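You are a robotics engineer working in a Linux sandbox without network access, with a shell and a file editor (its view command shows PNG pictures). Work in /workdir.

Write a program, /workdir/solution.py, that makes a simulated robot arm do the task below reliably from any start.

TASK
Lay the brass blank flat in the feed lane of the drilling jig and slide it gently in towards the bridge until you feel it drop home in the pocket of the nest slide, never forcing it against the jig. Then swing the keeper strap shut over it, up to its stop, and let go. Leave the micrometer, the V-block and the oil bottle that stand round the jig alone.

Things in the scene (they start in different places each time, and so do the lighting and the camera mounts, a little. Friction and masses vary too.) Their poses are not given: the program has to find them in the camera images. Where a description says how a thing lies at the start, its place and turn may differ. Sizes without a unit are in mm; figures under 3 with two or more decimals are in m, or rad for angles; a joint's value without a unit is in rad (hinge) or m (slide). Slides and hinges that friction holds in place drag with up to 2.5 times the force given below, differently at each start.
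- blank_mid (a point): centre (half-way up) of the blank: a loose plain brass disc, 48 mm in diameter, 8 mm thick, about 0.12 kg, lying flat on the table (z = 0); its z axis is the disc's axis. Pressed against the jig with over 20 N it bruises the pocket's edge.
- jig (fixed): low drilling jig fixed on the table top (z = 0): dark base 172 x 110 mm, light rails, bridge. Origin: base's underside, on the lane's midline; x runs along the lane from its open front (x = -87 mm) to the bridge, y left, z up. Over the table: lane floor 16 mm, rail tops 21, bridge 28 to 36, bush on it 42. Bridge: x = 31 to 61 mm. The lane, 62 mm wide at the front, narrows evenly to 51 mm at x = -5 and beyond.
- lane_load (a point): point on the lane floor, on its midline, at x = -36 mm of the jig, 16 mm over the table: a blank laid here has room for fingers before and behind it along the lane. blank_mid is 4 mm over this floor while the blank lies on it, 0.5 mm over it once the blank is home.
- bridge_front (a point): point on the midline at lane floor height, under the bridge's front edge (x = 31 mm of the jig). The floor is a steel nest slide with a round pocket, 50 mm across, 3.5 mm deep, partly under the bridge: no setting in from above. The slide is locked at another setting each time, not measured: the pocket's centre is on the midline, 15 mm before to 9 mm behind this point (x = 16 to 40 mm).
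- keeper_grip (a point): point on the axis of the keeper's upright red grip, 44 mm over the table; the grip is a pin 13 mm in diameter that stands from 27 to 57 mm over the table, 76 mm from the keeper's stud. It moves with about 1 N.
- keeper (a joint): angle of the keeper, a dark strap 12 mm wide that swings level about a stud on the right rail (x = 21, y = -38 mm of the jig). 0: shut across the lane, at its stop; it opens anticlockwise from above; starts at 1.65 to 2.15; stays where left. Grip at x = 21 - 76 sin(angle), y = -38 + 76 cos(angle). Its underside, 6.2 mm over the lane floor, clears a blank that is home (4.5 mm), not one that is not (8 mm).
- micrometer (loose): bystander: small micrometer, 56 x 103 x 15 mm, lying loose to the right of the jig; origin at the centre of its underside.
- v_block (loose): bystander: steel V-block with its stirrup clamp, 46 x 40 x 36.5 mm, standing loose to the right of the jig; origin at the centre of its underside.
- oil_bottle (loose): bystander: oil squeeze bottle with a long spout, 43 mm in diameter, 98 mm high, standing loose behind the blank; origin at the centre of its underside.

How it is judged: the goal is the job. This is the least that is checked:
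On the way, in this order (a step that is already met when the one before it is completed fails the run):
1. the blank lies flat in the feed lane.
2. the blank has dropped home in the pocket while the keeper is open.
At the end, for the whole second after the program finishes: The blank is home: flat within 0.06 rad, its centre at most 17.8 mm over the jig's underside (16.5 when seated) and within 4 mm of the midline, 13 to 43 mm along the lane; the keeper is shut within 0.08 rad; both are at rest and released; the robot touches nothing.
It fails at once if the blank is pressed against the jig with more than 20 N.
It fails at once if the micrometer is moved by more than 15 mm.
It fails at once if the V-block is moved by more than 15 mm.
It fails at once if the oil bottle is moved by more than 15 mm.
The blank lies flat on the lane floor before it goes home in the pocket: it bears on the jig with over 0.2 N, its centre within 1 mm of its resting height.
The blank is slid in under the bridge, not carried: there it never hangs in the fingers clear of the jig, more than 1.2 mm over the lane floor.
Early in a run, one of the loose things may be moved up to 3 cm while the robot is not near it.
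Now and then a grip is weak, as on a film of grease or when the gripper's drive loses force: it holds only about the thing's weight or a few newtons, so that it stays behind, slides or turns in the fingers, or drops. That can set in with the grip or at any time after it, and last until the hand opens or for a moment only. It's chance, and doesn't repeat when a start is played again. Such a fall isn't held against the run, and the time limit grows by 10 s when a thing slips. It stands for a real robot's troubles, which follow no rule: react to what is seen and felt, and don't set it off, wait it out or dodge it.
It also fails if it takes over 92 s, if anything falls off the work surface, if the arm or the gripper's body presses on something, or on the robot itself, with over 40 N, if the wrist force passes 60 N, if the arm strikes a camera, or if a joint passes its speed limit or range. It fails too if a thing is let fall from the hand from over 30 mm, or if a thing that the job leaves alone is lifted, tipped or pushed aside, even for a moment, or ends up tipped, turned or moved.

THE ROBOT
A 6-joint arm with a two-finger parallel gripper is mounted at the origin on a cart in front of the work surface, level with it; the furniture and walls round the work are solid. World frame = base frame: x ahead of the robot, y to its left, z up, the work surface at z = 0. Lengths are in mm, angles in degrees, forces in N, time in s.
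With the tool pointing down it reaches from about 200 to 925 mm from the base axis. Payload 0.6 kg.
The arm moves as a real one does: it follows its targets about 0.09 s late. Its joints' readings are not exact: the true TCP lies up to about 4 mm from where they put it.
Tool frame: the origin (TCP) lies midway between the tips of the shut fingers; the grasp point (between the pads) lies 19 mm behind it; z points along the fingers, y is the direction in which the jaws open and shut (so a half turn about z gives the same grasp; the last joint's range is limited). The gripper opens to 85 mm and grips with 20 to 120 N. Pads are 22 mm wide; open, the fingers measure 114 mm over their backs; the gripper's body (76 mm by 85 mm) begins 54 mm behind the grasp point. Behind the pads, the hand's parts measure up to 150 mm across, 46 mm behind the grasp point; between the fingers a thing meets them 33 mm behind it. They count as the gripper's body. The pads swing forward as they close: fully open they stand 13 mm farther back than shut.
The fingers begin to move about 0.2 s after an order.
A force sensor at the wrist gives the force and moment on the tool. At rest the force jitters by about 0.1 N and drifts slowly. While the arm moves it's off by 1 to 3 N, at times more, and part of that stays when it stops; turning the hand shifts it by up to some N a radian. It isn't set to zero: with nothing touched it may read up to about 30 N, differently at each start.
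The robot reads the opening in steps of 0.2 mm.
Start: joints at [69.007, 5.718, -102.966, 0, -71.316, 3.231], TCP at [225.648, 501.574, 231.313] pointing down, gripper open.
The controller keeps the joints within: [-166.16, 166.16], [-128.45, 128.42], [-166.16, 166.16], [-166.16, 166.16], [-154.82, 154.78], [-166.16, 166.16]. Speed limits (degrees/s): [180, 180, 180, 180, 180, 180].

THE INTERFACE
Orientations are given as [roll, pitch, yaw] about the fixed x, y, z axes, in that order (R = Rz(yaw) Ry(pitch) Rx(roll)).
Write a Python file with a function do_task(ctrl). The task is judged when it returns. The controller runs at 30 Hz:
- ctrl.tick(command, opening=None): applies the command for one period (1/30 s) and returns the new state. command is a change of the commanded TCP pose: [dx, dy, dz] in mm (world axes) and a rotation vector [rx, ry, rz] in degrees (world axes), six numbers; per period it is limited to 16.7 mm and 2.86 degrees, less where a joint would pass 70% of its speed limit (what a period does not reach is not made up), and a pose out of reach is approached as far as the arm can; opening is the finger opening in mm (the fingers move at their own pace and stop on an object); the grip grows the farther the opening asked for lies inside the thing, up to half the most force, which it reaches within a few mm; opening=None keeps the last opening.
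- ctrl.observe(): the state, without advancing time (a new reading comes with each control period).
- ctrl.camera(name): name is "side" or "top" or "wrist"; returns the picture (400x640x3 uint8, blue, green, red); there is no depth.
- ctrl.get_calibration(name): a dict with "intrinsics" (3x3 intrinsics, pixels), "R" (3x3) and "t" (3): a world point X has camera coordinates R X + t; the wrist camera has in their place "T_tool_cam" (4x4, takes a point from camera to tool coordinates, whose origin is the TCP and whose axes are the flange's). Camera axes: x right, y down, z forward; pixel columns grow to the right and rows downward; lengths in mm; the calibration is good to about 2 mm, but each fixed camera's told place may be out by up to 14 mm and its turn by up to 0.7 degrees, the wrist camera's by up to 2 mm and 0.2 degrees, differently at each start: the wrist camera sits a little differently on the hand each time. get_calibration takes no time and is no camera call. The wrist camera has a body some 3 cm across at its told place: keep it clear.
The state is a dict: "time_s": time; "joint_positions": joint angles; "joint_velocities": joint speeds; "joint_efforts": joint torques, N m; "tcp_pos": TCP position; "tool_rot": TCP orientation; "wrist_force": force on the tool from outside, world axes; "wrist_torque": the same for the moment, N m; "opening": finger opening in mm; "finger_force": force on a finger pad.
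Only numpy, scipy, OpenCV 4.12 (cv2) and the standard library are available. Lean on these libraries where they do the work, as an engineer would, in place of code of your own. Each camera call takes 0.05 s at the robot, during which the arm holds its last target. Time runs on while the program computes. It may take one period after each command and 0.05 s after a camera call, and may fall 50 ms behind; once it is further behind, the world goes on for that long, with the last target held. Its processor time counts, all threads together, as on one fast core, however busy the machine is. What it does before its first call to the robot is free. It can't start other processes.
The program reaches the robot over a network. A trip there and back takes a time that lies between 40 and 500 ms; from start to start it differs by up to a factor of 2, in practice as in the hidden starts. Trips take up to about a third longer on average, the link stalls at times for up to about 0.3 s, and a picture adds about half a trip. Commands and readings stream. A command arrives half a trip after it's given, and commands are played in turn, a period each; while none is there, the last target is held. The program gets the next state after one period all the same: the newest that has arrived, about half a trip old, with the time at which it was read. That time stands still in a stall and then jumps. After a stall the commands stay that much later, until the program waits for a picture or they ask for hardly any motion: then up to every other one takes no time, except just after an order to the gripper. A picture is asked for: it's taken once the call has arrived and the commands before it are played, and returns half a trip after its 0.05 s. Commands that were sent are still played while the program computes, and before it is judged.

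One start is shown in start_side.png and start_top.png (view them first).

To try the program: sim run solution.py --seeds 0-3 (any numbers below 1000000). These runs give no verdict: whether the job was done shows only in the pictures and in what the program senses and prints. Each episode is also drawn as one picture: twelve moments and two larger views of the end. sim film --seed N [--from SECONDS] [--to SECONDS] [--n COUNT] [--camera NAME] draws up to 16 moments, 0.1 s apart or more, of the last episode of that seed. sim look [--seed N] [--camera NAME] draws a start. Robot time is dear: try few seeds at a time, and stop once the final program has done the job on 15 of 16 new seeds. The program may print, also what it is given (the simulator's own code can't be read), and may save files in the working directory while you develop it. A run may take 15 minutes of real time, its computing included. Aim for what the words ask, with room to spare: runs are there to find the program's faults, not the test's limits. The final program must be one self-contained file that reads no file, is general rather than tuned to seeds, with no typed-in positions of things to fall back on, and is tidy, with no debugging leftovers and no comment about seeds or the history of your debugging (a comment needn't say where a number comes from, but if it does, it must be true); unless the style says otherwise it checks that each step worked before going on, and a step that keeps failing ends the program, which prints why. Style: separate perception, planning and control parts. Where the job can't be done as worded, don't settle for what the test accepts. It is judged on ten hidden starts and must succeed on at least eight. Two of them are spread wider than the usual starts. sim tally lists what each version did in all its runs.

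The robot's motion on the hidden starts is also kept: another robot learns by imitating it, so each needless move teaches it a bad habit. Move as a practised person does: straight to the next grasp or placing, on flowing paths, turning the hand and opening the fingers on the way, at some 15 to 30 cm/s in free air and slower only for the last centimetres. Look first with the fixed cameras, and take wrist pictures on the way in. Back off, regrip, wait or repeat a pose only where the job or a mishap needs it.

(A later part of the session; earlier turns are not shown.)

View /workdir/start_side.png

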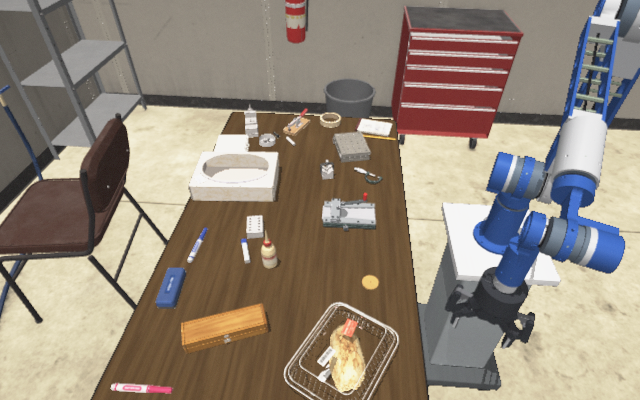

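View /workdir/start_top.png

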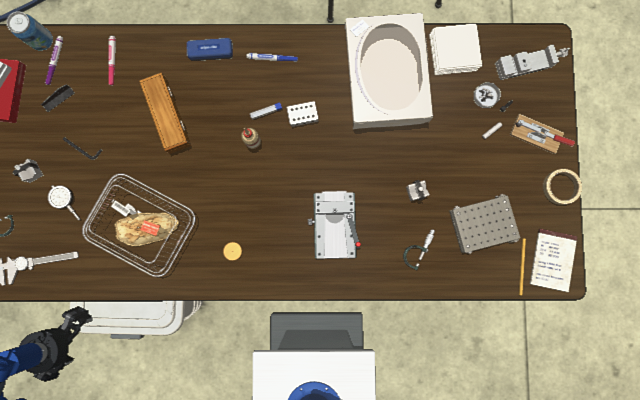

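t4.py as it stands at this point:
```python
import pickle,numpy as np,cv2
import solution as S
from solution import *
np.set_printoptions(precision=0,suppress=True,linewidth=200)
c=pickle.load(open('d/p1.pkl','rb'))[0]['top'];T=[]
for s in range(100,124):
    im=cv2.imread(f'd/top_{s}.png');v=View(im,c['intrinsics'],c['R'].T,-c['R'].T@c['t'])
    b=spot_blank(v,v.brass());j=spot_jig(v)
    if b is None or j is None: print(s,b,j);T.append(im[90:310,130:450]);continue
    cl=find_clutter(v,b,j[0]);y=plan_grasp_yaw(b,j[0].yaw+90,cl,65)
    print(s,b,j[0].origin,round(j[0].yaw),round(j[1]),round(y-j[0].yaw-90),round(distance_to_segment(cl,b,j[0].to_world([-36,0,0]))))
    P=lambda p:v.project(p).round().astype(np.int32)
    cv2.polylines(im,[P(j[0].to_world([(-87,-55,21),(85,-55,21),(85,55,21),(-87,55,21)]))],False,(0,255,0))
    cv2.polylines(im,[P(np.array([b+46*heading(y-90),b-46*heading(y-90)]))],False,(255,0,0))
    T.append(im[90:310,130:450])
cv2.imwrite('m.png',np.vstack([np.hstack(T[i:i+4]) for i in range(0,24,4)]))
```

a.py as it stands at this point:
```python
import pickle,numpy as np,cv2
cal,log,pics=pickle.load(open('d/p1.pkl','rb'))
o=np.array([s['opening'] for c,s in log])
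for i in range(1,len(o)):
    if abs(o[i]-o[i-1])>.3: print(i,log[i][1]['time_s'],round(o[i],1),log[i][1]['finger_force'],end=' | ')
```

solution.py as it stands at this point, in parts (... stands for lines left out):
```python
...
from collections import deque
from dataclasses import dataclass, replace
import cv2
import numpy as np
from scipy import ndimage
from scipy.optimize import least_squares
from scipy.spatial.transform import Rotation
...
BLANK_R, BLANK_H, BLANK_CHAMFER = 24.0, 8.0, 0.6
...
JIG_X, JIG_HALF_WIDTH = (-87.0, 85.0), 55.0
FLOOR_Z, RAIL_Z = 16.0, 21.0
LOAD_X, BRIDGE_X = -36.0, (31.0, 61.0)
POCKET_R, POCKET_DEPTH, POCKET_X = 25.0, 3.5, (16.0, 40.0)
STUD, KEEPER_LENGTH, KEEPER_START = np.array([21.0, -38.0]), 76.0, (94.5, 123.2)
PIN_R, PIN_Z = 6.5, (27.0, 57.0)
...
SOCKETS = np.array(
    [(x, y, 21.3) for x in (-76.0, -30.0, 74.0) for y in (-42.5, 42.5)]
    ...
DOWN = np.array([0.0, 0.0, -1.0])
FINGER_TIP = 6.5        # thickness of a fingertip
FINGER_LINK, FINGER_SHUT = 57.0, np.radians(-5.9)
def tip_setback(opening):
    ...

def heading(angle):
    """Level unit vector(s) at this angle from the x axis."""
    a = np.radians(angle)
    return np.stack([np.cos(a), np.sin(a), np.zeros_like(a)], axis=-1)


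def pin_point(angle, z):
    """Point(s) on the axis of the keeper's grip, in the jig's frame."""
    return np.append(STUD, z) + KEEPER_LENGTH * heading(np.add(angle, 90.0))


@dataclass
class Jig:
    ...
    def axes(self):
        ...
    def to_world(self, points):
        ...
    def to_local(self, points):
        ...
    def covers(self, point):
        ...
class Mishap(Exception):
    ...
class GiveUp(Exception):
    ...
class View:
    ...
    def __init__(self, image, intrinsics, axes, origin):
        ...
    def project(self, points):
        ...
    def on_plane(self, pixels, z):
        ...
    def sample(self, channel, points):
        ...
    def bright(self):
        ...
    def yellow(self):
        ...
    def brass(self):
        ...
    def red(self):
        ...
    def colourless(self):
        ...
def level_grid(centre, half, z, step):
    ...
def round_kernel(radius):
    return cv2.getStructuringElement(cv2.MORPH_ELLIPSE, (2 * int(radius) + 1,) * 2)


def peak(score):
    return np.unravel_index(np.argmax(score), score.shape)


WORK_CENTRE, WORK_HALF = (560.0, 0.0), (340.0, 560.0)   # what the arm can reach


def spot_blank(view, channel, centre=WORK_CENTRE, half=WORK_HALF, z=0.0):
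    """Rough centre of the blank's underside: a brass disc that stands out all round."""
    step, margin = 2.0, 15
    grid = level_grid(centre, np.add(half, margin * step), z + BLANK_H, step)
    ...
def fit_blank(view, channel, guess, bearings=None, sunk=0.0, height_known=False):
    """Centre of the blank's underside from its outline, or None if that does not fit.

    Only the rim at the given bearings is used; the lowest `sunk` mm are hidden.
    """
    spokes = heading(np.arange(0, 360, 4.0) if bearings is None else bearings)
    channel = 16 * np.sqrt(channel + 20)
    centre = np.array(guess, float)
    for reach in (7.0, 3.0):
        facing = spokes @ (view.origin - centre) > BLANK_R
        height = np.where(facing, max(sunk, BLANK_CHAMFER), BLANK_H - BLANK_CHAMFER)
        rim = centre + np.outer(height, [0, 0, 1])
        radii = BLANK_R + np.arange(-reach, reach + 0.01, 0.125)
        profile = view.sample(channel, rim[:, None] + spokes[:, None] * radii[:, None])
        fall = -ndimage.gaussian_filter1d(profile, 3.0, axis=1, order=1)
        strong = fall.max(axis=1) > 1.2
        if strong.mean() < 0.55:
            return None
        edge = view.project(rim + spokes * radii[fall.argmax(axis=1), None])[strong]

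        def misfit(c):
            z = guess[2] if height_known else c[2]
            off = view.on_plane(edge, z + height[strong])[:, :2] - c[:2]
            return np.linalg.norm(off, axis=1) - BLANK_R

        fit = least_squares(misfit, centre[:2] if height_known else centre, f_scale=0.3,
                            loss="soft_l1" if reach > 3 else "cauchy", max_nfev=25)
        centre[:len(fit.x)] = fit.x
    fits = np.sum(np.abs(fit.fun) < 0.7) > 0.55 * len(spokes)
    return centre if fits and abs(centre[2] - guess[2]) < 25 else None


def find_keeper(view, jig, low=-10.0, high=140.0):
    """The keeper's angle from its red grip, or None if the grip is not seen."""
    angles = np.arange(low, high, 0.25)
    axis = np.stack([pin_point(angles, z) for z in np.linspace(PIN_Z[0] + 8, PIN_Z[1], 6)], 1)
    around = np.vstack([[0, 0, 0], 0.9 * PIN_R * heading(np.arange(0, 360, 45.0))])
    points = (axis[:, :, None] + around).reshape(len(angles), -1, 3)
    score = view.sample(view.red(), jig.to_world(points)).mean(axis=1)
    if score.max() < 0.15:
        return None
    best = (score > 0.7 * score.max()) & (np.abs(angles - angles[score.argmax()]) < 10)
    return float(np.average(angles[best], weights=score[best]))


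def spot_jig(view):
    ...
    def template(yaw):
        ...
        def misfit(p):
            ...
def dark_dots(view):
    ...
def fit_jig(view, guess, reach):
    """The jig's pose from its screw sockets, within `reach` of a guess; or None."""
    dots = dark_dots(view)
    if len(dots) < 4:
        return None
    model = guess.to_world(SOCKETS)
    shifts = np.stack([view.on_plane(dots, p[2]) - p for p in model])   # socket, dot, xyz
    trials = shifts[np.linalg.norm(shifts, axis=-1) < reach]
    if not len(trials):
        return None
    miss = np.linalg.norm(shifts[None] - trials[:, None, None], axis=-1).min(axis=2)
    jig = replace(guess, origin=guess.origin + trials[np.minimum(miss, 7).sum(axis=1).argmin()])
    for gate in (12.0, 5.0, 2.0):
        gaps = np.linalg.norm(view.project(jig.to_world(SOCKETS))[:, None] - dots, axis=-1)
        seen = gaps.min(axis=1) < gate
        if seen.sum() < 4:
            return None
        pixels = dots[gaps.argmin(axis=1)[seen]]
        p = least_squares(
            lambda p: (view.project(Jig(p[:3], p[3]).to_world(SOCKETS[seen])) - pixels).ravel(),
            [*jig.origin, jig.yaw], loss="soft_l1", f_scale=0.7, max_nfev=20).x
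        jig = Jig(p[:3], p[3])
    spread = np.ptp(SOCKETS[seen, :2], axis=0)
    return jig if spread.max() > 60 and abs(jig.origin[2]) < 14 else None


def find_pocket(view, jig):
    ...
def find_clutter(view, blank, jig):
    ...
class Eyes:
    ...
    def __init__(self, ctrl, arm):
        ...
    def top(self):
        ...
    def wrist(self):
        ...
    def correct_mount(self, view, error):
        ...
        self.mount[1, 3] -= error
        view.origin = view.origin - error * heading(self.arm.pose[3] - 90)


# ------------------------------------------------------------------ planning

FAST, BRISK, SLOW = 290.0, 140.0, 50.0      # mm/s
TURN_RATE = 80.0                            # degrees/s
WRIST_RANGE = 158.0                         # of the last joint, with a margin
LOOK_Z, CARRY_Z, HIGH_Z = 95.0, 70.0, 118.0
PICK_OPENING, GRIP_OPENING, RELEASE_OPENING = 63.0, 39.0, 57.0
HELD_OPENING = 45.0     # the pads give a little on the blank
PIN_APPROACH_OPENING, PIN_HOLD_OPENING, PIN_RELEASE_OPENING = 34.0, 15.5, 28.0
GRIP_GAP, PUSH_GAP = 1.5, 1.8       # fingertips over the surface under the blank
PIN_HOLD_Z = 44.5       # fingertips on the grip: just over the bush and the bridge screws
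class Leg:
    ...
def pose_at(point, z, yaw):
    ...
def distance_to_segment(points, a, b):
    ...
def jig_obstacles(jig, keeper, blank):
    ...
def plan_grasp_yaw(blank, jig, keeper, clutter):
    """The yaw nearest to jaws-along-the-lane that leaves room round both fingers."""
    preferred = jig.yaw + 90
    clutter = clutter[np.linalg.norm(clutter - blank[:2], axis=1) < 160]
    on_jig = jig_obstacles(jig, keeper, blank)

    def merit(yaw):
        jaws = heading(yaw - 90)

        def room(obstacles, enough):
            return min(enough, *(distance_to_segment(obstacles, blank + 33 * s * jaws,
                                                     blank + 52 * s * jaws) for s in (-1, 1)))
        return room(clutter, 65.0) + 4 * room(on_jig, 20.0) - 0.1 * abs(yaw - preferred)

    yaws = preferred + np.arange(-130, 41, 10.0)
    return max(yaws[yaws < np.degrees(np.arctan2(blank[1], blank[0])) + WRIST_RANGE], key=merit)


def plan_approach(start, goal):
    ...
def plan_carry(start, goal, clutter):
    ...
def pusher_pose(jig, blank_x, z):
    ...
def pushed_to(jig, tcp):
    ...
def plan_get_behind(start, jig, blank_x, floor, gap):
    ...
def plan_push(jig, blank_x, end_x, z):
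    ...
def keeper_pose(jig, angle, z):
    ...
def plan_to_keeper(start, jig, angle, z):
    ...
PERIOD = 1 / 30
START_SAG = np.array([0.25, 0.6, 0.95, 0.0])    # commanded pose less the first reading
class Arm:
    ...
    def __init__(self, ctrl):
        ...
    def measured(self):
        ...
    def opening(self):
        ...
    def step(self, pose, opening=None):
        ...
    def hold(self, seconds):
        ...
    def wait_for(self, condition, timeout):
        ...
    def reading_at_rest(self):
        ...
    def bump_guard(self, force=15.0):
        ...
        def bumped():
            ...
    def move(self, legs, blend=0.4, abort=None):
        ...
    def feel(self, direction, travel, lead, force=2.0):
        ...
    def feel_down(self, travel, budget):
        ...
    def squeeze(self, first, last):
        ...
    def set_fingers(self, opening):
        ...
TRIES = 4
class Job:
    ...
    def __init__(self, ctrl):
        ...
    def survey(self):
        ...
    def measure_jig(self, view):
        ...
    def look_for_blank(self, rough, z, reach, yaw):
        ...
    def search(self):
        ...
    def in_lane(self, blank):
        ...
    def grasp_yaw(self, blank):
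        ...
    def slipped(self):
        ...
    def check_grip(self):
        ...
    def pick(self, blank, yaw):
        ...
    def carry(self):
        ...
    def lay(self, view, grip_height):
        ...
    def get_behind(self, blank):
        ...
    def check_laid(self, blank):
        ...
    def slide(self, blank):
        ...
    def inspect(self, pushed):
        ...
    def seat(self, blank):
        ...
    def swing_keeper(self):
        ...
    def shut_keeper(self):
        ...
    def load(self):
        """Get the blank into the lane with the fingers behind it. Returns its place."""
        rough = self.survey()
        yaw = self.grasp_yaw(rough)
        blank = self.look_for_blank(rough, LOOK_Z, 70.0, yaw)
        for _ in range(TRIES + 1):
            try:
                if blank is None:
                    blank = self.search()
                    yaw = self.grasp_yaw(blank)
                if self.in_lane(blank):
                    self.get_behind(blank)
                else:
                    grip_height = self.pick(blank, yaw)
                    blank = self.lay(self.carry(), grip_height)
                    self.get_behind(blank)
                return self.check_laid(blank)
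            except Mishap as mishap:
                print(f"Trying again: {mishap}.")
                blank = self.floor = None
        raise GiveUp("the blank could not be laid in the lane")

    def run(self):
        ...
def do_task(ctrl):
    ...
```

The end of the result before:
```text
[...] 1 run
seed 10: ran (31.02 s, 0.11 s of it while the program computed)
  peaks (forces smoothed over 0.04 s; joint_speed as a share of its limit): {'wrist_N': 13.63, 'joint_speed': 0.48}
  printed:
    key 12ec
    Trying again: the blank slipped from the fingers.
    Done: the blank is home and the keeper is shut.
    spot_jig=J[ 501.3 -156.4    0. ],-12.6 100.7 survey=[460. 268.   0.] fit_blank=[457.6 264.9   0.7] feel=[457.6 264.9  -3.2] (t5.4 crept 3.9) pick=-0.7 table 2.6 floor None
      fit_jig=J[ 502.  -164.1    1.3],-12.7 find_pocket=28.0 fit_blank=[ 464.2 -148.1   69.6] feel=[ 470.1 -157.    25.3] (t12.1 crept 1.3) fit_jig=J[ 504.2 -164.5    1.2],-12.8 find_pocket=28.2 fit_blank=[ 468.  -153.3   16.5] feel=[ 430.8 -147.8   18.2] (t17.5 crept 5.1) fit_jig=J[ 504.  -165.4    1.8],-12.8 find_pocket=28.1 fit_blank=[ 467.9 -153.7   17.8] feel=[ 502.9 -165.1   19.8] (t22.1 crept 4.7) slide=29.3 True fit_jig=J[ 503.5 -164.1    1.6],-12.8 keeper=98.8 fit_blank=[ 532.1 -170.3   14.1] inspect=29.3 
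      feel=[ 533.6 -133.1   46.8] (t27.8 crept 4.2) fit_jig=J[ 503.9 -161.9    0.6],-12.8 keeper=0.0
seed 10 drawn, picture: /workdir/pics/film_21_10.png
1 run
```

```bash
cd /workdir; python3 - <<'E'
s=open('solution.py').read()
def rep(a,b):
    global s
    assert s.count(a)==1,(s.count(a),a)
    s=s.replace(a,b)
rep('''        jaws = heading(yaw - 90)

        def room(obstacles, enough):
            return min(enough, *(distance_to_segment(obstacles, blank + 33 * s * jaws,
                                                     blank + 52 * s * jaws) for s in (-1, 1)))
        return room(clutter, 65.0) + 4 * room(on_jig, 20.0) - 0.1 * abs(yaw - preferred)
''','''        def room(obstacles, span):
            return min(distance_to_segment(obstacles, blank + 35 * jaw, blank + span * jaw)
                       for jaw in (heading(yaw - 90), heading(yaw + 90)))
        return (min(room(clutter, 55.0), 65.0) + 2 * min(room(jig_points, 40.0), jig_room)
                - 0.1 * abs(yaw - preferred))
''')
rep("    on_jig = jig_obstacles(jig, keeper, blank)\n","    jig_points = jig_obstacles(jig, keeper, blank)\n    jig_room = 13.0 if jig.covers(blank) else 40.0\n")
open('solution.py','w').write(s)
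E
python3 t4.py | awk '{print $1,$(NF-1)}' | tr '\n' ';'; sed -n '1,15p;385,900p' solution.py; awk 'length>100' solution.py
```

```text
"""Load a brass blank into the drilling jig, slide it home and shut the keeper.

Lengths are in mm, angles in degrees, forces in N, times in s. The tool always
points down, so a hand pose is (x, y, z, yaw).
"""
from collections import deque
from dataclasses import dataclass, replace

import cv2
import numpy as np
from scipy import ndimage
from scipy.optimize import least_squares
from scipy.spatial.transform import Rotation

cv2.setNumThreads(1)


def distance_to_segment(points, a, b):
    if not len(points):
        return np.inf
    a, span = a[:2], (b - a)[:2]
    along = np.clip((points - a) @ span / max(span @ span, 1e-6), 0, 1)
    return np.linalg.norm(points - a - along[:, None] * span, axis=1).min()


def jig_obstacles(jig, keeper, blank):
    """Points of the jig that stand higher than whatever the blank lies on."""
    points = [pin_point(keeper, 0.0)[None]]
    if jig.covers(blank):
        points.append(level_grid((np.mean(BRIDGE_X), 0), (15.1, 50.1), 0.0, 5.0))
    else:
        points.append(level_grid((np.mean(JIG_X), 0), (86.1, 55.1), 0.0, 5.0))
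    return jig.to_world(np.vstack([p.reshape(-1, 3) for p in points]))[:, :2]


def plan_grasp_yaw(blank, jig, keeper, clutter):
    """The yaw nearest to jaws-along-the-lane that leaves room round both fingers."""
    preferred = jig.yaw + 90
    clutter = clutter[np.linalg.norm(clutter - blank[:2], axis=1) < 160]
    jig_points = jig_obstacles(jig, keeper, blank)
    jig_room = 13.0 if jig.covers(blank) else 40.0

    def merit(yaw):
        def room(obstacles, span):
            return min(distance_to_segment(obstacles, blank + 35 * jaw, blank + span * jaw)
                       for jaw in (heading(yaw - 90), heading(yaw + 90)))
        return (min(room(clutter, 55.0), 65.0) + 2 * min(room(jig_points, 40.0), jig_room)
                - 0.1 * abs(yaw - preferred))

    yaws = preferred + np.arange(-130, 41, 10.0)
    return max(yaws[yaws < np.degrees(np.arctan2(blank[1], blank[0])) + WRIST_RANGE], key=merit)


def plan_approach(start, goal):
    """To a pose over the table, staying above the clutter until nearly there."""
    far = np.linalg.norm((goal - start)[:2])
    if far < 120:
        return [Leg(goal, opening=PICK_OPENING)]
    via = goal + (start - goal) * 70 / far
    via[2] = max(via[2], HIGH_Z + 10)
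    return [Leg(via, opening=PICK_OPENING), Leg(goal)]


def plan_carry(start, goal, clutter):
    """Up, across and over the lane; higher if anything stands near the way."""
    z = HIGH_Z if distance_to_segment(clutter, start, goal) < 85 else goal[2]
    far = max(np.linalg.norm((goal - start)[:2]), 120.0)
    rise, cross = start + (goal - start) * 35 / far, goal + (start - goal) * 50 / far
    rise[2] = cross[2] = z
    return [Leg(start + [0, 0, 25, 0], BRISK), Leg(rise), Leg(cross), Leg(goal)]


def pusher_pose(jig, blank_x, z):
    """Shut fingers on the lane's midline, against a blank whose centre is at blank_x."""
    return pose_at(jig.to_world([blank_x - BLANK_R - FINGER_TIP, 0.0, 0.0]), z, jig.yaw + 90)


def pushed_to(jig, tcp):
    """Inverse of pusher_pose: where along the lane the blank's centre is."""
    return jig.to_local(tcp[:3])[0] + FINGER_TIP + BLANK_R


def plan_get_behind(start, jig, blank_x, floor, gap):
    """Over the blank, shutting the fingers on the way, and down behind it."""
    behind, over = blank_x - 7, floor + BLANK_H + 6
    if start[2] < over:
        legs = [Leg(pose_at(start, over, start[3]), 80.0),
                Leg(pusher_pose(jig, behind + 30, over + 1), 100.0),
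                Leg(pusher_pose(jig, behind, over), 70.0, 0.0)]
    else:
        legs = [Leg(pusher_pose(jig, behind, CARRY_Z), FAST, 0.0),
                Leg(pusher_pose(jig, behind, over), BRISK)]
    return legs + [Leg(pusher_pose(jig, behind, floor + gap), SLOW)]


def plan_push(jig, blank_x, end_x, z):
    """Meet the blank softly, run it along the lane and slow down at the end."""
    meet = min(blank_x + 2, end_x)
    return [Leg(pusher_pose(jig, meet, z), 30.0),
            Leg(pusher_pose(jig, max(end_x - 8, meet), z), 65.0),
            Leg(pusher_pose(jig, end_x, z), 25.0)]


def keeper_pose(jig, angle, z):
    """Hand on the keeper's grip, jaws along its path and the camera towards the stud."""
    return pose_at(jig.to_world(pin_point(angle, 0.0)), z, jig.yaw + angle - 90)


def plan_to_keeper(start, jig, angle, z):
    """Out of the lane to over the keeper's grip, with the pocket in the camera's view."""
    clear = start + np.append(jig.axes @ [-5.0, 0.0, 4.0], 0.0)
    over = keeper_pose(jig, angle, z)
    over[:3] += 14 * heading(over[3])
    up = clear + 0.25 * (over - clear)
    up[2] = z
    return [Leg(clear, SLOW), Leg(up, 200.0), Leg(over, FAST, PIN_APPROACH_OPENING)]


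# ------------------------------------------------------------------- control

PERIOD = 1 / 30
START_SAG = np.array([0.25, 0.6, 0.95, 0.0])    # commanded pose less the first reading


class Arm:
    """Streams poses to the controller and watches the readings that come back."""

    def __init__(self, ctrl):
        self.ctrl = ctrl
        self.state = ctrl.observe()
        self.pose = self.measured + START_SAG

    @property
    def measured(self):
        return np.append(self.state["tcp_pos"], self.state["tool_rot"][2])

    @property
    def opening(self):
        return self.state["opening"]

    def step(self, pose, opening=None):
        d = pose - self.pose
        self.state = self.ctrl.tick([d[0], d[1], d[2], 0.0, 0.0, d[3]], opening)
        self.pose = np.array(pose)

    def hold(self, seconds):
        for _ in range(round(seconds / PERIOD)):
            self.step(self.pose)

    def wait_for(self, condition, timeout):
        for _ in range(round(timeout / PERIOD)):
            if condition():
                return True
            self.step(self.pose)
        return condition()

    def reading_at_rest(self):
        self.state = self.ctrl.observe()
        self.wait_for(lambda: np.abs(self.state["joint_velocities"]).max() < 1.5
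                      and np.abs(self.measured - self.pose).max() < 3, 1.0)
        return self.state

    def bump_guard(self, force=15.0):
        """A test, to be called each period, for a sudden change of the wrist force."""
        recent = deque(maxlen=9)

        def bumped():
            recent.append(self.state["wrist_force"])
            return np.linalg.norm(recent[-1] - recent[0]) > force
        return bumped

    def move(self, legs, blend=0.4, abort=None):
        """Run through the legs, rounding speeds and corners over `blend` seconds.

        Brakes and returns False as soon as `abort()` holds.
        """
        weights = np.hanning(round(blend / PERIOD) + 2)[1:-1]
        weights /= weights.sum()
        times, poses, orders = [0.0], [self.pose], {}
        for leg in legs:
            if leg.opening is not None:
                orders[round(times[-1] / PERIOD)] = leg.opening
            d = leg.pose - poses[-1]
            times.append(times[-1] + max(np.linalg.norm(d[:3]) / leg.speed,
                                         abs(d[3]) / TURN_RATE, 1e-6))
            poses.append(leg.pose)
        ticks = PERIOD * np.arange(1, np.ceil(times[-1] / PERIOD) + 1)
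        path = np.column_stack([np.interp(ticks, times, axis) for axis in np.transpose(poses)])
        recent = deque([self.pose] * len(weights), len(weights))
        finished = True
        for i, point in enumerate(path):
            if abort and abort():
                finished = False
                break
            recent.append(point)
            self.step(weights @ np.array(recent), orders.get(i))
        for _ in range(len(weights) - 1):
            recent.append(recent[-1])
            self.step(weights @ np.array(recent))
        return finished

    def feel(self, direction, travel, lead, force=2.0):
        """Creep along a direction until something stops the hand; its position then, or None.

        The command never runs more than `lead` ahead of the last reading, so that the
        arm's give bounds the contact force however late the readings are.
        """
        start, line = self.pose.copy(), np.append(direction, 0.0)
        sent, stuck, free, history = 0.0, 0.0, [], deque(maxlen=5)
        for _ in range(round((4 + 1.5 * travel) / PERIOD)):
            progress = (self.measured - start) @ line
            push = -self.state["wrist_force"] @ direction
            if progress > travel:
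                break
            if not history or self.state["time_s"] > history[-1][0]:
                history.append((self.state["time_s"], progress))
                stalled = len(history) == history.maxlen and progress - history[0][1] < 0.08
                stuck = stuck + PERIOD if stalled and sent - progress > lead - 0.05 else 0.0
                if len(free) < 6:
                    if progress > -1.2 or stalled:
                        free.append(push)
                elif push - np.median(free) > (force if stalled else 1.5 * force) or stuck > 1.5:
                    return self.measured[:3]
            breakaway = np.clip(stuck - 0.5, 0.0, 0.4)      # against the joints' friction
            sent = np.clip(progress + lead + breakaway, sent, sent + lead / 0.35 * PERIOD)
            self.step(start + sent * line)
        return None

    def feel_down(self, travel, budget):
        """Feel for a surface, pressing on it with about `budget` N at most."""
        stiffness = 5000.0 / np.hypot(*self.pose[:2])       # N/mm; softer at long reach
        return self.feel(DOWN, travel, budget / stiffness)

    def squeeze(self, first, last):
        """Shut the fingers to `first`, then gently on to `last`."""
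        for opening in np.linspace(first, last, 10):
            self.step(self.pose, opening)

    def set_fingers(self, opening):
        self.step(self.pose, opening)
        if not self.wait_for(lambda: abs(self.opening - opening) < 6, 3.0):
            raise GiveUp(f"the fingers do not move to {opening:.0f} mm")


# ---------------------------------------------------------------------- task

TRIES = 4


class Job:
    """The steps of the job. A blank's position is the centre of its underside."""

    def __init__(self, ctrl):
        self.arm = Arm(ctrl)
        self.eyes = Eyes(ctrl, self.arm)
        self.jig = self.keeper = self.clutter = self.pocket = None
        self.table = None           # TCP height at which shut fingertips touch the table
        self.floor = None           # the same for the lane floor
        self.last_seen = None       # where to look first for a lost blank

    # -- finding things

    def survey(self):
        """First look, with the overhead camera. Returns roughly where the blank is."""
        for _ in range(TRIES):
            view = self.eyes.top()
            blank, jig = spot_blank(view, view.brass()), spot_jig(view)
            if blank is not None and jig is not None:
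                self.jig, self.keeper = jig
                self.clutter = find_clutter(view, blank, self.jig)
                self.last_seen = blank
                return blank
        raise GiveUp(f"the overhead camera does not show the {'jig' if jig is None else 'blank'}")

    def measure_jig(self, view):
        """Update the jig and its pocket from a wrist picture; False if it is not made out."""
        jig = fit_jig(view, self.jig, 55.0)
        if jig is not None:
            self.jig = jig
            self.pocket = find_pocket(view, jig) or self.pocket
        return jig is not None

    def look_for_blank(self, rough, z, reach, yaw):
        """Move over a place and measure the blank with the wrist camera; None if not there."""
        self.arm.move(plan_approach(self.arm.pose, pose_at(rough, z, yaw)), blend=0.5)
        view = self.eyes.wrist()
        unconfirmed = None
        for channel in (view.brass(), view.bright()):
            spot = spot_blank(view, channel, rough[:2], reach)
            if spot is None:
                continue
            raised = view.on_plane(view.project(spot - BLANK_H * DOWN), RAIL_Z + 6) + BLANK_H * DOWN
            if self.jig.covers(raised):
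                self.measure_jig(view)
            if self.jig.covers(raised):
                spot = raised
            for rim in (view.yellow(),) if spot is raised else (view.bright(), view.yellow()):
                blank = fit_blank(view, rim, spot)
                if blank is not None:
                    return blank
            if unconfirmed is None:
                unconfirmed = spot
        return unconfirmed

    def search(self):
        """Find the blank again: near where it was last, else from overhead."""
        arm = self.arm
        if arm.pose[2] < CARRY_Z:
            arm.move([Leg(pose_at(arm.pose, CARRY_Z, arm.pose[3]), BRISK, PICK_OPENING)])
        blank = self.look_for_blank(self.last_seen - 20 * heading(arm.pose[3]), HIGH_Z, 130.0,
                                    arm.pose[3])
        if blank is not None:
            return blank
        for step_aside in (False, True):
            if step_aside:
                arm.move([Leg(pose_at(self.jig.origin + [-150, -250, 0], 220.0, 45.0))])
            view = self.eyes.top()
            rough = spot_blank(view, view.brass())
            if rough is not None:
                blank = self.look_for_blank(rough, HIGH_Z, 70.0, self.grasp_yaw(rough))
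                if blank is not None:
                    return blank
        raise GiveUp("the blank is nowhere to be seen")

    def in_lane(self, blank):
        """Whether the blank lies between the rails, with floor behind it for the fingers."""
        x, y, z = self.jig.to_local(blank)
        return LOAD_X - 9 < x < POCKET_X[1] + 3 and abs(y) < 4.5 and abs(z - FLOOR_Z) < 7

    # -- bringing the blank to the lane

    def grasp_yaw(self, blank):
        return plan_grasp_yaw(blank, self.jig, self.keeper, self.clutter)

    def slipped(self):
        """Whether the fingers have shut past the blank; notes where it last was."""
        if self.arm.opening < (GRIP_OPENING + HELD_OPENING) / 2:
            return True
        self.last_seen = self.arm.measured[:3]
        return False

    def check_grip(self):
        if self.slipped():
            raise Mishap("the blank slipped from the fingers")

    def pick(self, blank, yaw):
        """Feel for the surface beside the blank and grip it just over that.

        Returns the TCP's height over the blank's underside.
        """
        arm = self.arm
        self.last_seen = blank
        on_jig = self.jig.covers(blank)
        z = (5.0 if self.table is None else self.table + 3) - tip_setback(PICK_OPENING)
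        if on_jig:
            z += max(self.jig.to_local(blank)[2], RAIL_Z)
        legs = [Leg(pose_at(blank, CARRY_Z, yaw), FAST, PICK_OPENING),
                Leg(pose_at(blank, z + 7, yaw), BRISK), Leg(pose_at(blank, z, yaw), SLOW)]
        arrived = arm.move(legs, abort=arm.bump_guard())
        touch = arm.feel_down(14.0, 13.0 if on_jig else 16.0) if arrived else None
        if touch is None:
            raise Mishap("the fingers did not come down beside the blank")
        surface = touch[2] + tip_setback(arm.opening)
        if not on_jig and (self.table is None or surface < self.table + 3):
            self.table = surface
        grip_z = surface - tip_setback(HELD_OPENING) + GRIP_GAP
        arm.move([Leg(pose_at(blank, grip_z, yaw), 100.0, 2 * BLANK_R + 3)], blend=0.1)
        arm.squeeze(2 * BLANK_R + 2, GRIP_OPENING)
        shut = arm.wait_for(lambda: arm.opening < 2 * BLANK_R + 0.5, 2.0)
        arm.hold(0.1)
        if not shut or self.slipped():
            arm.set_fingers(PICK_OPENING)
            raise Mishap("the fingers did not get hold of the blank")
        return arm.measured[2] - surface

    def carry(self):
        """Take the blank over the lane and measure the jig. Returns the picture."""
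        arm = self.arm
        over = pose_at(self.jig.to_world([LOAD_X, 0.0, 0.0]), CARRY_Z, self.jig.yaw + 90)
        legs = plan_carry(arm.pose, over, self.clutter)
        for _ in range(TRIES):
            arm.move(legs, blend=0.45, abort=self.slipped)
            self.check_grip()
            view = self.eyes.wrist()
            self.check_grip()
            if self.measure_jig(view):
                return view
            legs = [Leg(arm.pose + np.append(self.jig.axes @ [8.0, -15.0, 12.0], 0.0), BRISK)]
        raise GiveUp("the wrist camera does not make out the jig")

    def lay(self, view, grip_height):
        """Set the blank down on the lane floor by feel and let it go. Returns its place."""
        arm = self.arm
        tcp, jaws = arm.measured[:3], heading(arm.pose[3] - 90)
        held = fit_blank(view, view.yellow(), tcp + grip_height * DOWN)
        if held is None:
            held = fit_blank(view, view.brass(), tcp + grip_height * DOWN)
        offset = np.zeros(3) if held is None else held - tcp
        error = offset @ jaws           # the jaws centre the blank, so this is the camera's
        if held is not None and abs(error) < 4:
            self.eyes.correct_mount(view, error)
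            self.jig.origin = self.jig.origin - error * jaws
        jig, offset = self.jig, offset - error * jaws
        load = jig.to_world([LOAD_X, 0.0, FLOOR_Z])
        expected = self.table + FLOOR_Z + grip_height
        # The last stretch is felt: a blank that slides in the fingers meets the floor early.
        z = expected + 16 if held is None else max(expected + 7, load[2] - offset[2] + 1.5)
        goal = pose_at(load - offset, z, jig.yaw + 90)
        arm.move([Leg(goal + [0, 0, 18, 0], BRISK), Leg(goal + [0, 0, 5, 0], BRISK),
                  Leg(goal, SLOW)], abort=self.slipped)
        self.check_grip()
        touch = arm.feel_down(z - expected + 6, 13.0)
        self.check_grip()
        if touch is not None:
            arm.step(pose_at(goal, touch[2] - 0.3, goal[3]))
        arm.set_fingers(RELEASE_OPENING)
        if touch is None or touch[2] > expected + 3.5:
            raise Mishap("the blank did not come down flat on the lane floor")
        self.floor = touch[2] - grip_height if abs(touch[2] - expected) < 2 else None
        return load

    # -- sliding it home

    def get_behind(self, blank):
        """Bring the shut fingers down behind the blank, feeling for the floor if need be."""
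        arm, x = self.arm, self.jig.to_local(blank)[0]
        if self.floor is not None:
            arm.move(plan_get_behind(arm.pose, self.jig, x, self.floor, PUSH_GAP), blend=0.3)
            return
        expected = self.table + FLOOR_Z
        legs = plan_get_behind(arm.pose, self.jig, x, expected, 3.5)
        arrived = arm.move(legs, blend=0.3, abort=arm.bump_guard())
        touch = arm.feel_down(8.0, 13.0) if arrived else None
        if touch is None:
            raise Mishap("felt no lane floor behind the blank")
        self.floor = touch[2]
        arm.move([Leg(pose_at(arm.pose, self.floor + PUSH_GAP, arm.pose[3]), SLOW)], blend=0.15)

    def check_laid(self, blank):
        """With the fingers behind it, see that the blank lies in the lane. Returns its place."""
        view = self.eyes.wrist()
        self.measure_jig(view)
        guess = self.jig.to_world([*self.jig.to_local(blank)[:2], FLOOR_Z])
        seen = fit_blank(view, view.yellow(), guess, self.jig.yaw + np.arange(-60, 181, 3.0),
                         sunk=2.0, height_known=True)
        if seen is None or not self.in_lane(seen):
            raise Mishap("the blank does not lie in the lane")
        return seen

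    def slide(self, blank):
        """Push the blank along the lane until the pocket stops it.

        Returns how far along the lane it was pushed and whether a stop was felt.
        """
        arm, jig = self.arm, self.jig
        x = jig.to_local(blank)[0]
        free_to = (self.pocket or POCKET_X[0]) - 2.0
        arm.move(plan_push(jig, x, max(free_to, x - 3), self.floor + PUSH_GAP), blend=0.3)
        travel = (self.pocket or POCKET_X[1]) + 6 - pushed_to(jig, arm.pose)
        felt = arm.feel(heading(jig.yaw), travel, lead=1.5, force=2.5) is not None
        return pushed_to(jig, arm.measured), felt

    def inspect(self, pushed):
        """From over the keeper's grip, measure the grip and the blank's x in the lane."""
        arm = self.arm
        arm.move(plan_to_keeper(arm.pose, self.jig, self.keeper,
                                self.floor - FLOOR_Z + PIN_Z[1] + 10))
        view = self.eyes.wrist()
        jig = fit_jig(view, self.jig, 12.0) or self.jig
        self.keeper = find_keeper(view, jig) or self.keeper
        for x in (min(pushed, (self.pocket or pushed) + 1), pushed - 6):
            seen = fit_blank(view, view.yellow(), jig.to_world([x, 0.0, FLOOR_Z - POCKET_DEPTH]),
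                             jig.yaw + np.arange(125, 236, 2.0), POCKET_DEPTH, height_known=True)
            if seen is not None:
                return jig.to_local(seen)[0]
        return None

    def seat(self, blank):
        """Slide the blank home, from fingers that stand behind it, and check that it is."""
        for attempt in range(TRIES):
            if attempt:
                print("The blank is not home yet: pushing again.")
                self.floor = None
                self.get_behind(blank)
            pushed, felt = self.slide(blank)
            seen = self.inspect(pushed)
            if seen is None:
                home = felt and abs(pushed - 1 - (self.pocket or pushed)) < 2.5
            elif self.pocket is None:
                home = felt and seen > POCKET_X[0] - 1.5
            else:
                home = -0.5 < seen - self.pocket < 3.5      # against the far wall: 1
            if home:
                return
            blank = self.jig.to_world([pushed if seen is None else seen, 0.0, FLOOR_Z])
        raise GiveUp("the blank does not drop home in the pocket")

    # -- shutting the keeper

    def swing_keeper(self):
        """Take the grip loosely between the fingers, so that it can slide between the
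        pads, swing it round to its stop and let go. Returns whether the stop was felt."""
        arm, jig = self.arm, self.jig
        z = self.floor - FLOOR_Z + PIN_HOLD_Z
        legs = [Leg(keeper_pose(jig, self.keeper, z + 15), BRISK, PIN_APPROACH_OPENING),
                Leg(keeper_pose(jig, self.keeper, z + 9), 80.0),
                Leg(keeper_pose(jig, self.keeper, z), 45.0, PIN_HOLD_OPENING)]
        legs += [Leg(keeper_pose(jig, a, z)) for a in np.linspace(self.keeper, 1.3, 40)]
        swung = arm.move(legs, blend=0.35, abort=arm.bump_guard())
        felt = swung and arm.feel(heading(jig.yaw), 9.0, lead=1.8, force=3.0) is not None
        eased = arm.measured + 1.2 * np.append(heading(arm.pose[3] - 90), 0.0)
        arm.move([Leg(eased, 8.0, PIN_RELEASE_OPENING), Leg(eased + [0, 0, 2, 0], 20.0),
                  Leg(eased + [0, 0, 36, 0], BRISK)], blend=0.3)
        if not swung:
            raise GiveUp("the keeper ran into something before its stop")
        return felt

    def shut_keeper(self):
        for _ in range(TRIES):
            felt = self.swing_keeper()
            view = self.eyes.wrist()
            angle = find_keeper(view, fit_jig(view, self.jig, 12.0) or self.jig)
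            if felt if angle is None else angle < 2.5:
                return
            print("The keeper is not shut yet: swinging it again.")
            self.keeper = angle or self.keeper
        raise GiveUp("the keeper does not shut")

    # -- the whole job

    def load(self):
Traceback (most recent call last):
  File "/workdir/t4.py", line 10, in <module>
    cl=find_clutter(v,b,j[0]);y=plan_grasp_yaw(b,j[0].yaw+90,cl,65)
                                ~~~~~~~~~~~~~~^^^^^^^^^^^^^^^^^^^^^
  File "/workdir/solution.py", line 407, in plan_grasp_yaw
    preferred = jig.yaw + 90
                ^^^^^^^
AttributeError: 'numpy.float64' object has no attribute 'yaw'
```

```bash
cd /workdir; python3 - <<'E'
s=open('solution.py').read()
def rep(a,b):
    global s
    assert s.count(a)==1,(s.count(a),a)
    s=s.replace(a,b)
rep("def find_keeper(",'''def locate_blank(view, near, reach, jig=None):
    """The blank in a wrist picture, on the table or (if one is given) on the jig; or None."""
    tilted = None
    for channel, trusted in ((view.brass(), True), (view.bright(), False)):
        spot = spot_blank(view, channel, near[:2], reach)
        if spot is None:
            continue
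        face = view.project(spot - BLANK_H * DOWN)
        raised = view.on_plane(face, RAIL_Z + 6) + BLANK_H * DOWN
        if jig is not None and jig.covers(raised):
            spot, rims = raised, [view.yellow()]
        else:
            rims = [view.bright(), view.yellow()]
        for rim in rims:
            blank = fit_blank(view, rim, spot)
            if blank is not None:
                return blank
        if trusted:         # brass all right, but its outline is not that of a level disc
            tilted = spot
    return tilted


def find_keeper(''')
rep("abs(centre[2] - guess[2]) < 25","abs(centre[2] - guess[2]) < 20")
rep("if len(dots) < 4:","if len(dots) < 5:")
rep("if seen.sum() < 4:","if seen.sum() < 5:")
a=s.index("    def measure_jig");b=s.index("    def in_lane")
s=s[:a]+'''    def measure_jig(self, view):
        """Update the jig and its pocket from a wrist picture; False if it is not made out."""
        jig = fit_jig(view, self.jig, 55.0)
        if jig is None:
            return False
        self.jig = jig
        pocket = find_pocket(view, jig)
        if pocket is not None:
            self.pockets_seen.append(pocket)
        return True

    @property
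    def pocket(self):
        """x of the pocket's centre if all pictures that show it agree, else None."""
        seen = self.pockets_seen
        return float(np.median(seen)) if seen and np.ptp(seen) < 2.5 else None

    def look_from(self, point, z, yaw):
        self.arm.move(plan_approach(self.arm.pose, pose_at(point, z, yaw)), blend=0.5)
        return self.eyes.wrist()

    def look_again(self, near, reach, yaw):
        view = self.look_from(near, HIGH_Z, yaw)
        self.measure_jig(view)
        return locate_blank(view, near, reach, self.jig)

    def search(self):
        """Find the blank again: near where it was last, else from overhead."""
        arm, yaw = self.arm, self.arm.pose[3]
        if arm.pose[2] < CARRY_Z - 5:
            arm.move([Leg(pose_at(arm.pose, CARRY_Z, yaw), BRISK, PICK_OPENING)])
        blank = self.look_again(self.last_seen - 20 * heading(yaw), 130.0, yaw)
        if blank is not None:
            return blank
        for step_aside in (False, True):
            if step_aside:
                arm.move([Leg(pose_at(self.jig.origin + [-100, -250, 0], 220.0, 45.0))])
            view = self.eyes.top()
            rough = spot_blank(view, view.brass())
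            if rough is not None:
                blank = self.look_again(rough, 70.0, self.grasp_yaw(rough))
                if blank is not None:
                    return blank
        raise GiveUp("the blank is nowhere to be seen")

'''+s[b:]
rep("        self.jig = self.keeper = self.clutter = self.pocket = None\n","        self.jig = self.keeper = self.clutter = None\n        self.pockets_seen = []\n")
rep("blank = self.look_for_blank(rough, LOOK_Z, 70.0, yaw)","blank = locate_blank(self.look_from(rough, LOOK_Z, yaw), rough, 70.0)")
rep('''        arm.move(plan_push(jig, x, max(free_to, x - 3), self.floor + PUSH_GAP), blend=0.3)
''','''        z = self.floor + PUSH_GAP
        if not arm.move(plan_push(jig, x, max(free_to, x - 3), z), 0.3, arm.bump_guard(9.0)):
            arm.move([Leg(pusher_pose(jig, pushed_to(jig, arm.measured) - 1, z), BRISK)], 0.1)
''')
rep('''            times.append(times[-1] + max(np.linalg.norm(d[:3]) / leg.speed,
                                         abs(d[3]) / TURN_RATE, 1e-6))
''','''            wrist_turn = d[3] - azimuth(leg.pose) + azimuth(poses[-1])
            times.append(times[-1] + max(np.linalg.norm(d[:3]) / leg.speed, abs(d[3]) / TURN_RATE,
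                                         abs(wrist_turn) / WRIST_RATE, 1e-6))
''')
rep("TURN_RATE = 80.0                            # degrees/s","TURN_RATE, WRIST_RATE = 80.0, 105.0         # degrees/s: of the hand and of the last joint")
rep("np.degrees(np.arctan2(blank[1], blank[0])) + WRIST_RANGE","azimuth(blank) + WRIST_RANGE")
rep("def pin_point(",'''def azimuth(point):
    return np.degrees(np.arctan2(point[1], point[0]))


def pin_point(''')
rep('''        self.state = self.ctrl.observe()
        self.wait_for(lambda: np.abs(self.state["joint_velocities"]).max() < 1.5
                      and np.abs(self.measured - self.pose).max() < 3, 1.0)
''','''        """The state in which a picture has just been taken."""
        self.state = self.ctrl.observe()
        if not self.wait_for(lambda: np.abs(self.state["joint_velocities"]).max() < 1.5
                             and np.abs(self.measured - self.pose).max() < 3, 1.5):
            self.pose = self.measured       # the controller has cut a move short
''')
rep("            if felt if angle is None else angle < 2.5:\n","            shut = felt if angle is None else angle < 2.5\n            if shut:\n")
rep('''      # against the far wall: 1''','''      # 1 mm at the pocket's far wall''')
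rep("WORK_HALF = (560.0, 0.0), (340.0, 560.0)   # what the arm can reach","WORK_HALF = (560.0, 0.0), (340.0, 560.0)   # region searched from overhead")
open('solution.py','w').write(s)
E
sed -i 's/plan_grasp_yaw(b,j\[0\].yaw+90,cl,65)/plan_grasp_yaw(b,j[0],j[1],cl)/' t4.py; python3 t4.py | awk '{print $1,$(NF-1)}' | tr '\n' ';'; awk 'length>100' solution.py
sim run solution.py --seeds 200-207
```

```text
100 0;101 0;102 0;103 0;104 20;105 0;106 0;107 -30;108 0;109 -20;110 0;111 0;112 0;113 0;114 0;115 0;116 0;117 0;118 0;119 0;120 -20;121 0;122 0;123 10;seed 200: ran (24.93 s, 0.11 s of it while the program computed)
  peaks (forces smoothed over 0.04 s; joint_speed as a share of its limit): {'wrist_N': 14.24, 'joint_speed': 0.48}
  printed:
    Done: the blank is home and the keeper is shut.
seed 201: ran (26.41 s, 0.11 s of it while the program computed)
  peaks (forces smoothed over 0.04 s; joint_speed as a share of its limit): {'wrist_N': 13.17, 'joint_speed': 0.5}
  printed:
    Done: the blank is home and the keeper is shut.
seed 202: ran (27.23 s, 0.12 s of it while the program computed)
  peaks (forces smoothed over 0.04 s; joint_speed as a share of its limit): {'wrist_N': 12.93, 'joint_speed': 0.49}
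  printed:
    Done: the blank is home and the keeper is shut.
seed 203: ran (28.78 s, 0.11 s of it while the program computed)
  peaks (forces smoothed over 0.04 s; joint_speed as a share of its limit): {'wrist_N': 14.96, 'joint_speed': 0.48}
  printed:
    Done: the blank is home and the keeper is shut.
seed 204: ran (25.82 s, 0.09 s of it while the program computed)
  peaks (forces smoothed over 0.04 s; joint_speed as a share of its limit): {'wrist_N': 13.64, 'joint_speed': 0.47}
  printed:
    Done: the blank is home and the keeper is shut.
seed 205: ran (27.3 s, 0.12 s of it while the program computed)
  peaks (forces smoothed over 0.04 s; joint_speed as a share of its limit): {'wrist_N': 13.49, 'joint_speed': 0.48}
  printed:
    Done: the blank is home and the keeper is shut.
seed 206: ran (28.65 s, 0.12 s of it while the program computed)
  peaks (forces smoothed over 0.04 s; joint_speed as a share of its limit): {'wrist_N': 11.81, 'joint_speed': 0.47}
  printed:
    Done: the blank is home and the keeper is shut.
seed 207: ran (27.47 s, 0.12 s of it while the program computed)
  peaks (forces smoothed over 0.04 s; joint_speed as a share of its limit): {'wrist_N': 10.98, 'joint_speed': 0.49}
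  printed:
    Done: the blank is home and the keeper is shut.
seed 200 drawn, picture: /workdir/pics/film_29_200.png
seed 201 drawn, picture: /workdir/pics/film_29_201.png
seed 202 drawn, picture: /workdir/pics/film_29_202.png
seed 203 drawn, picture: /workdir/pics/film_29_203.png
seed 204 drawn, picture: /workdir/pics/film_29_204.png
seed 205 drawn, picture: /workdir/pics/film_29_205.png
seed 206 drawn, picture: /workdir/pics/film_29_206.png
seed 207 drawn, picture: /workdir/pics/film_29_207.png
8 run
```

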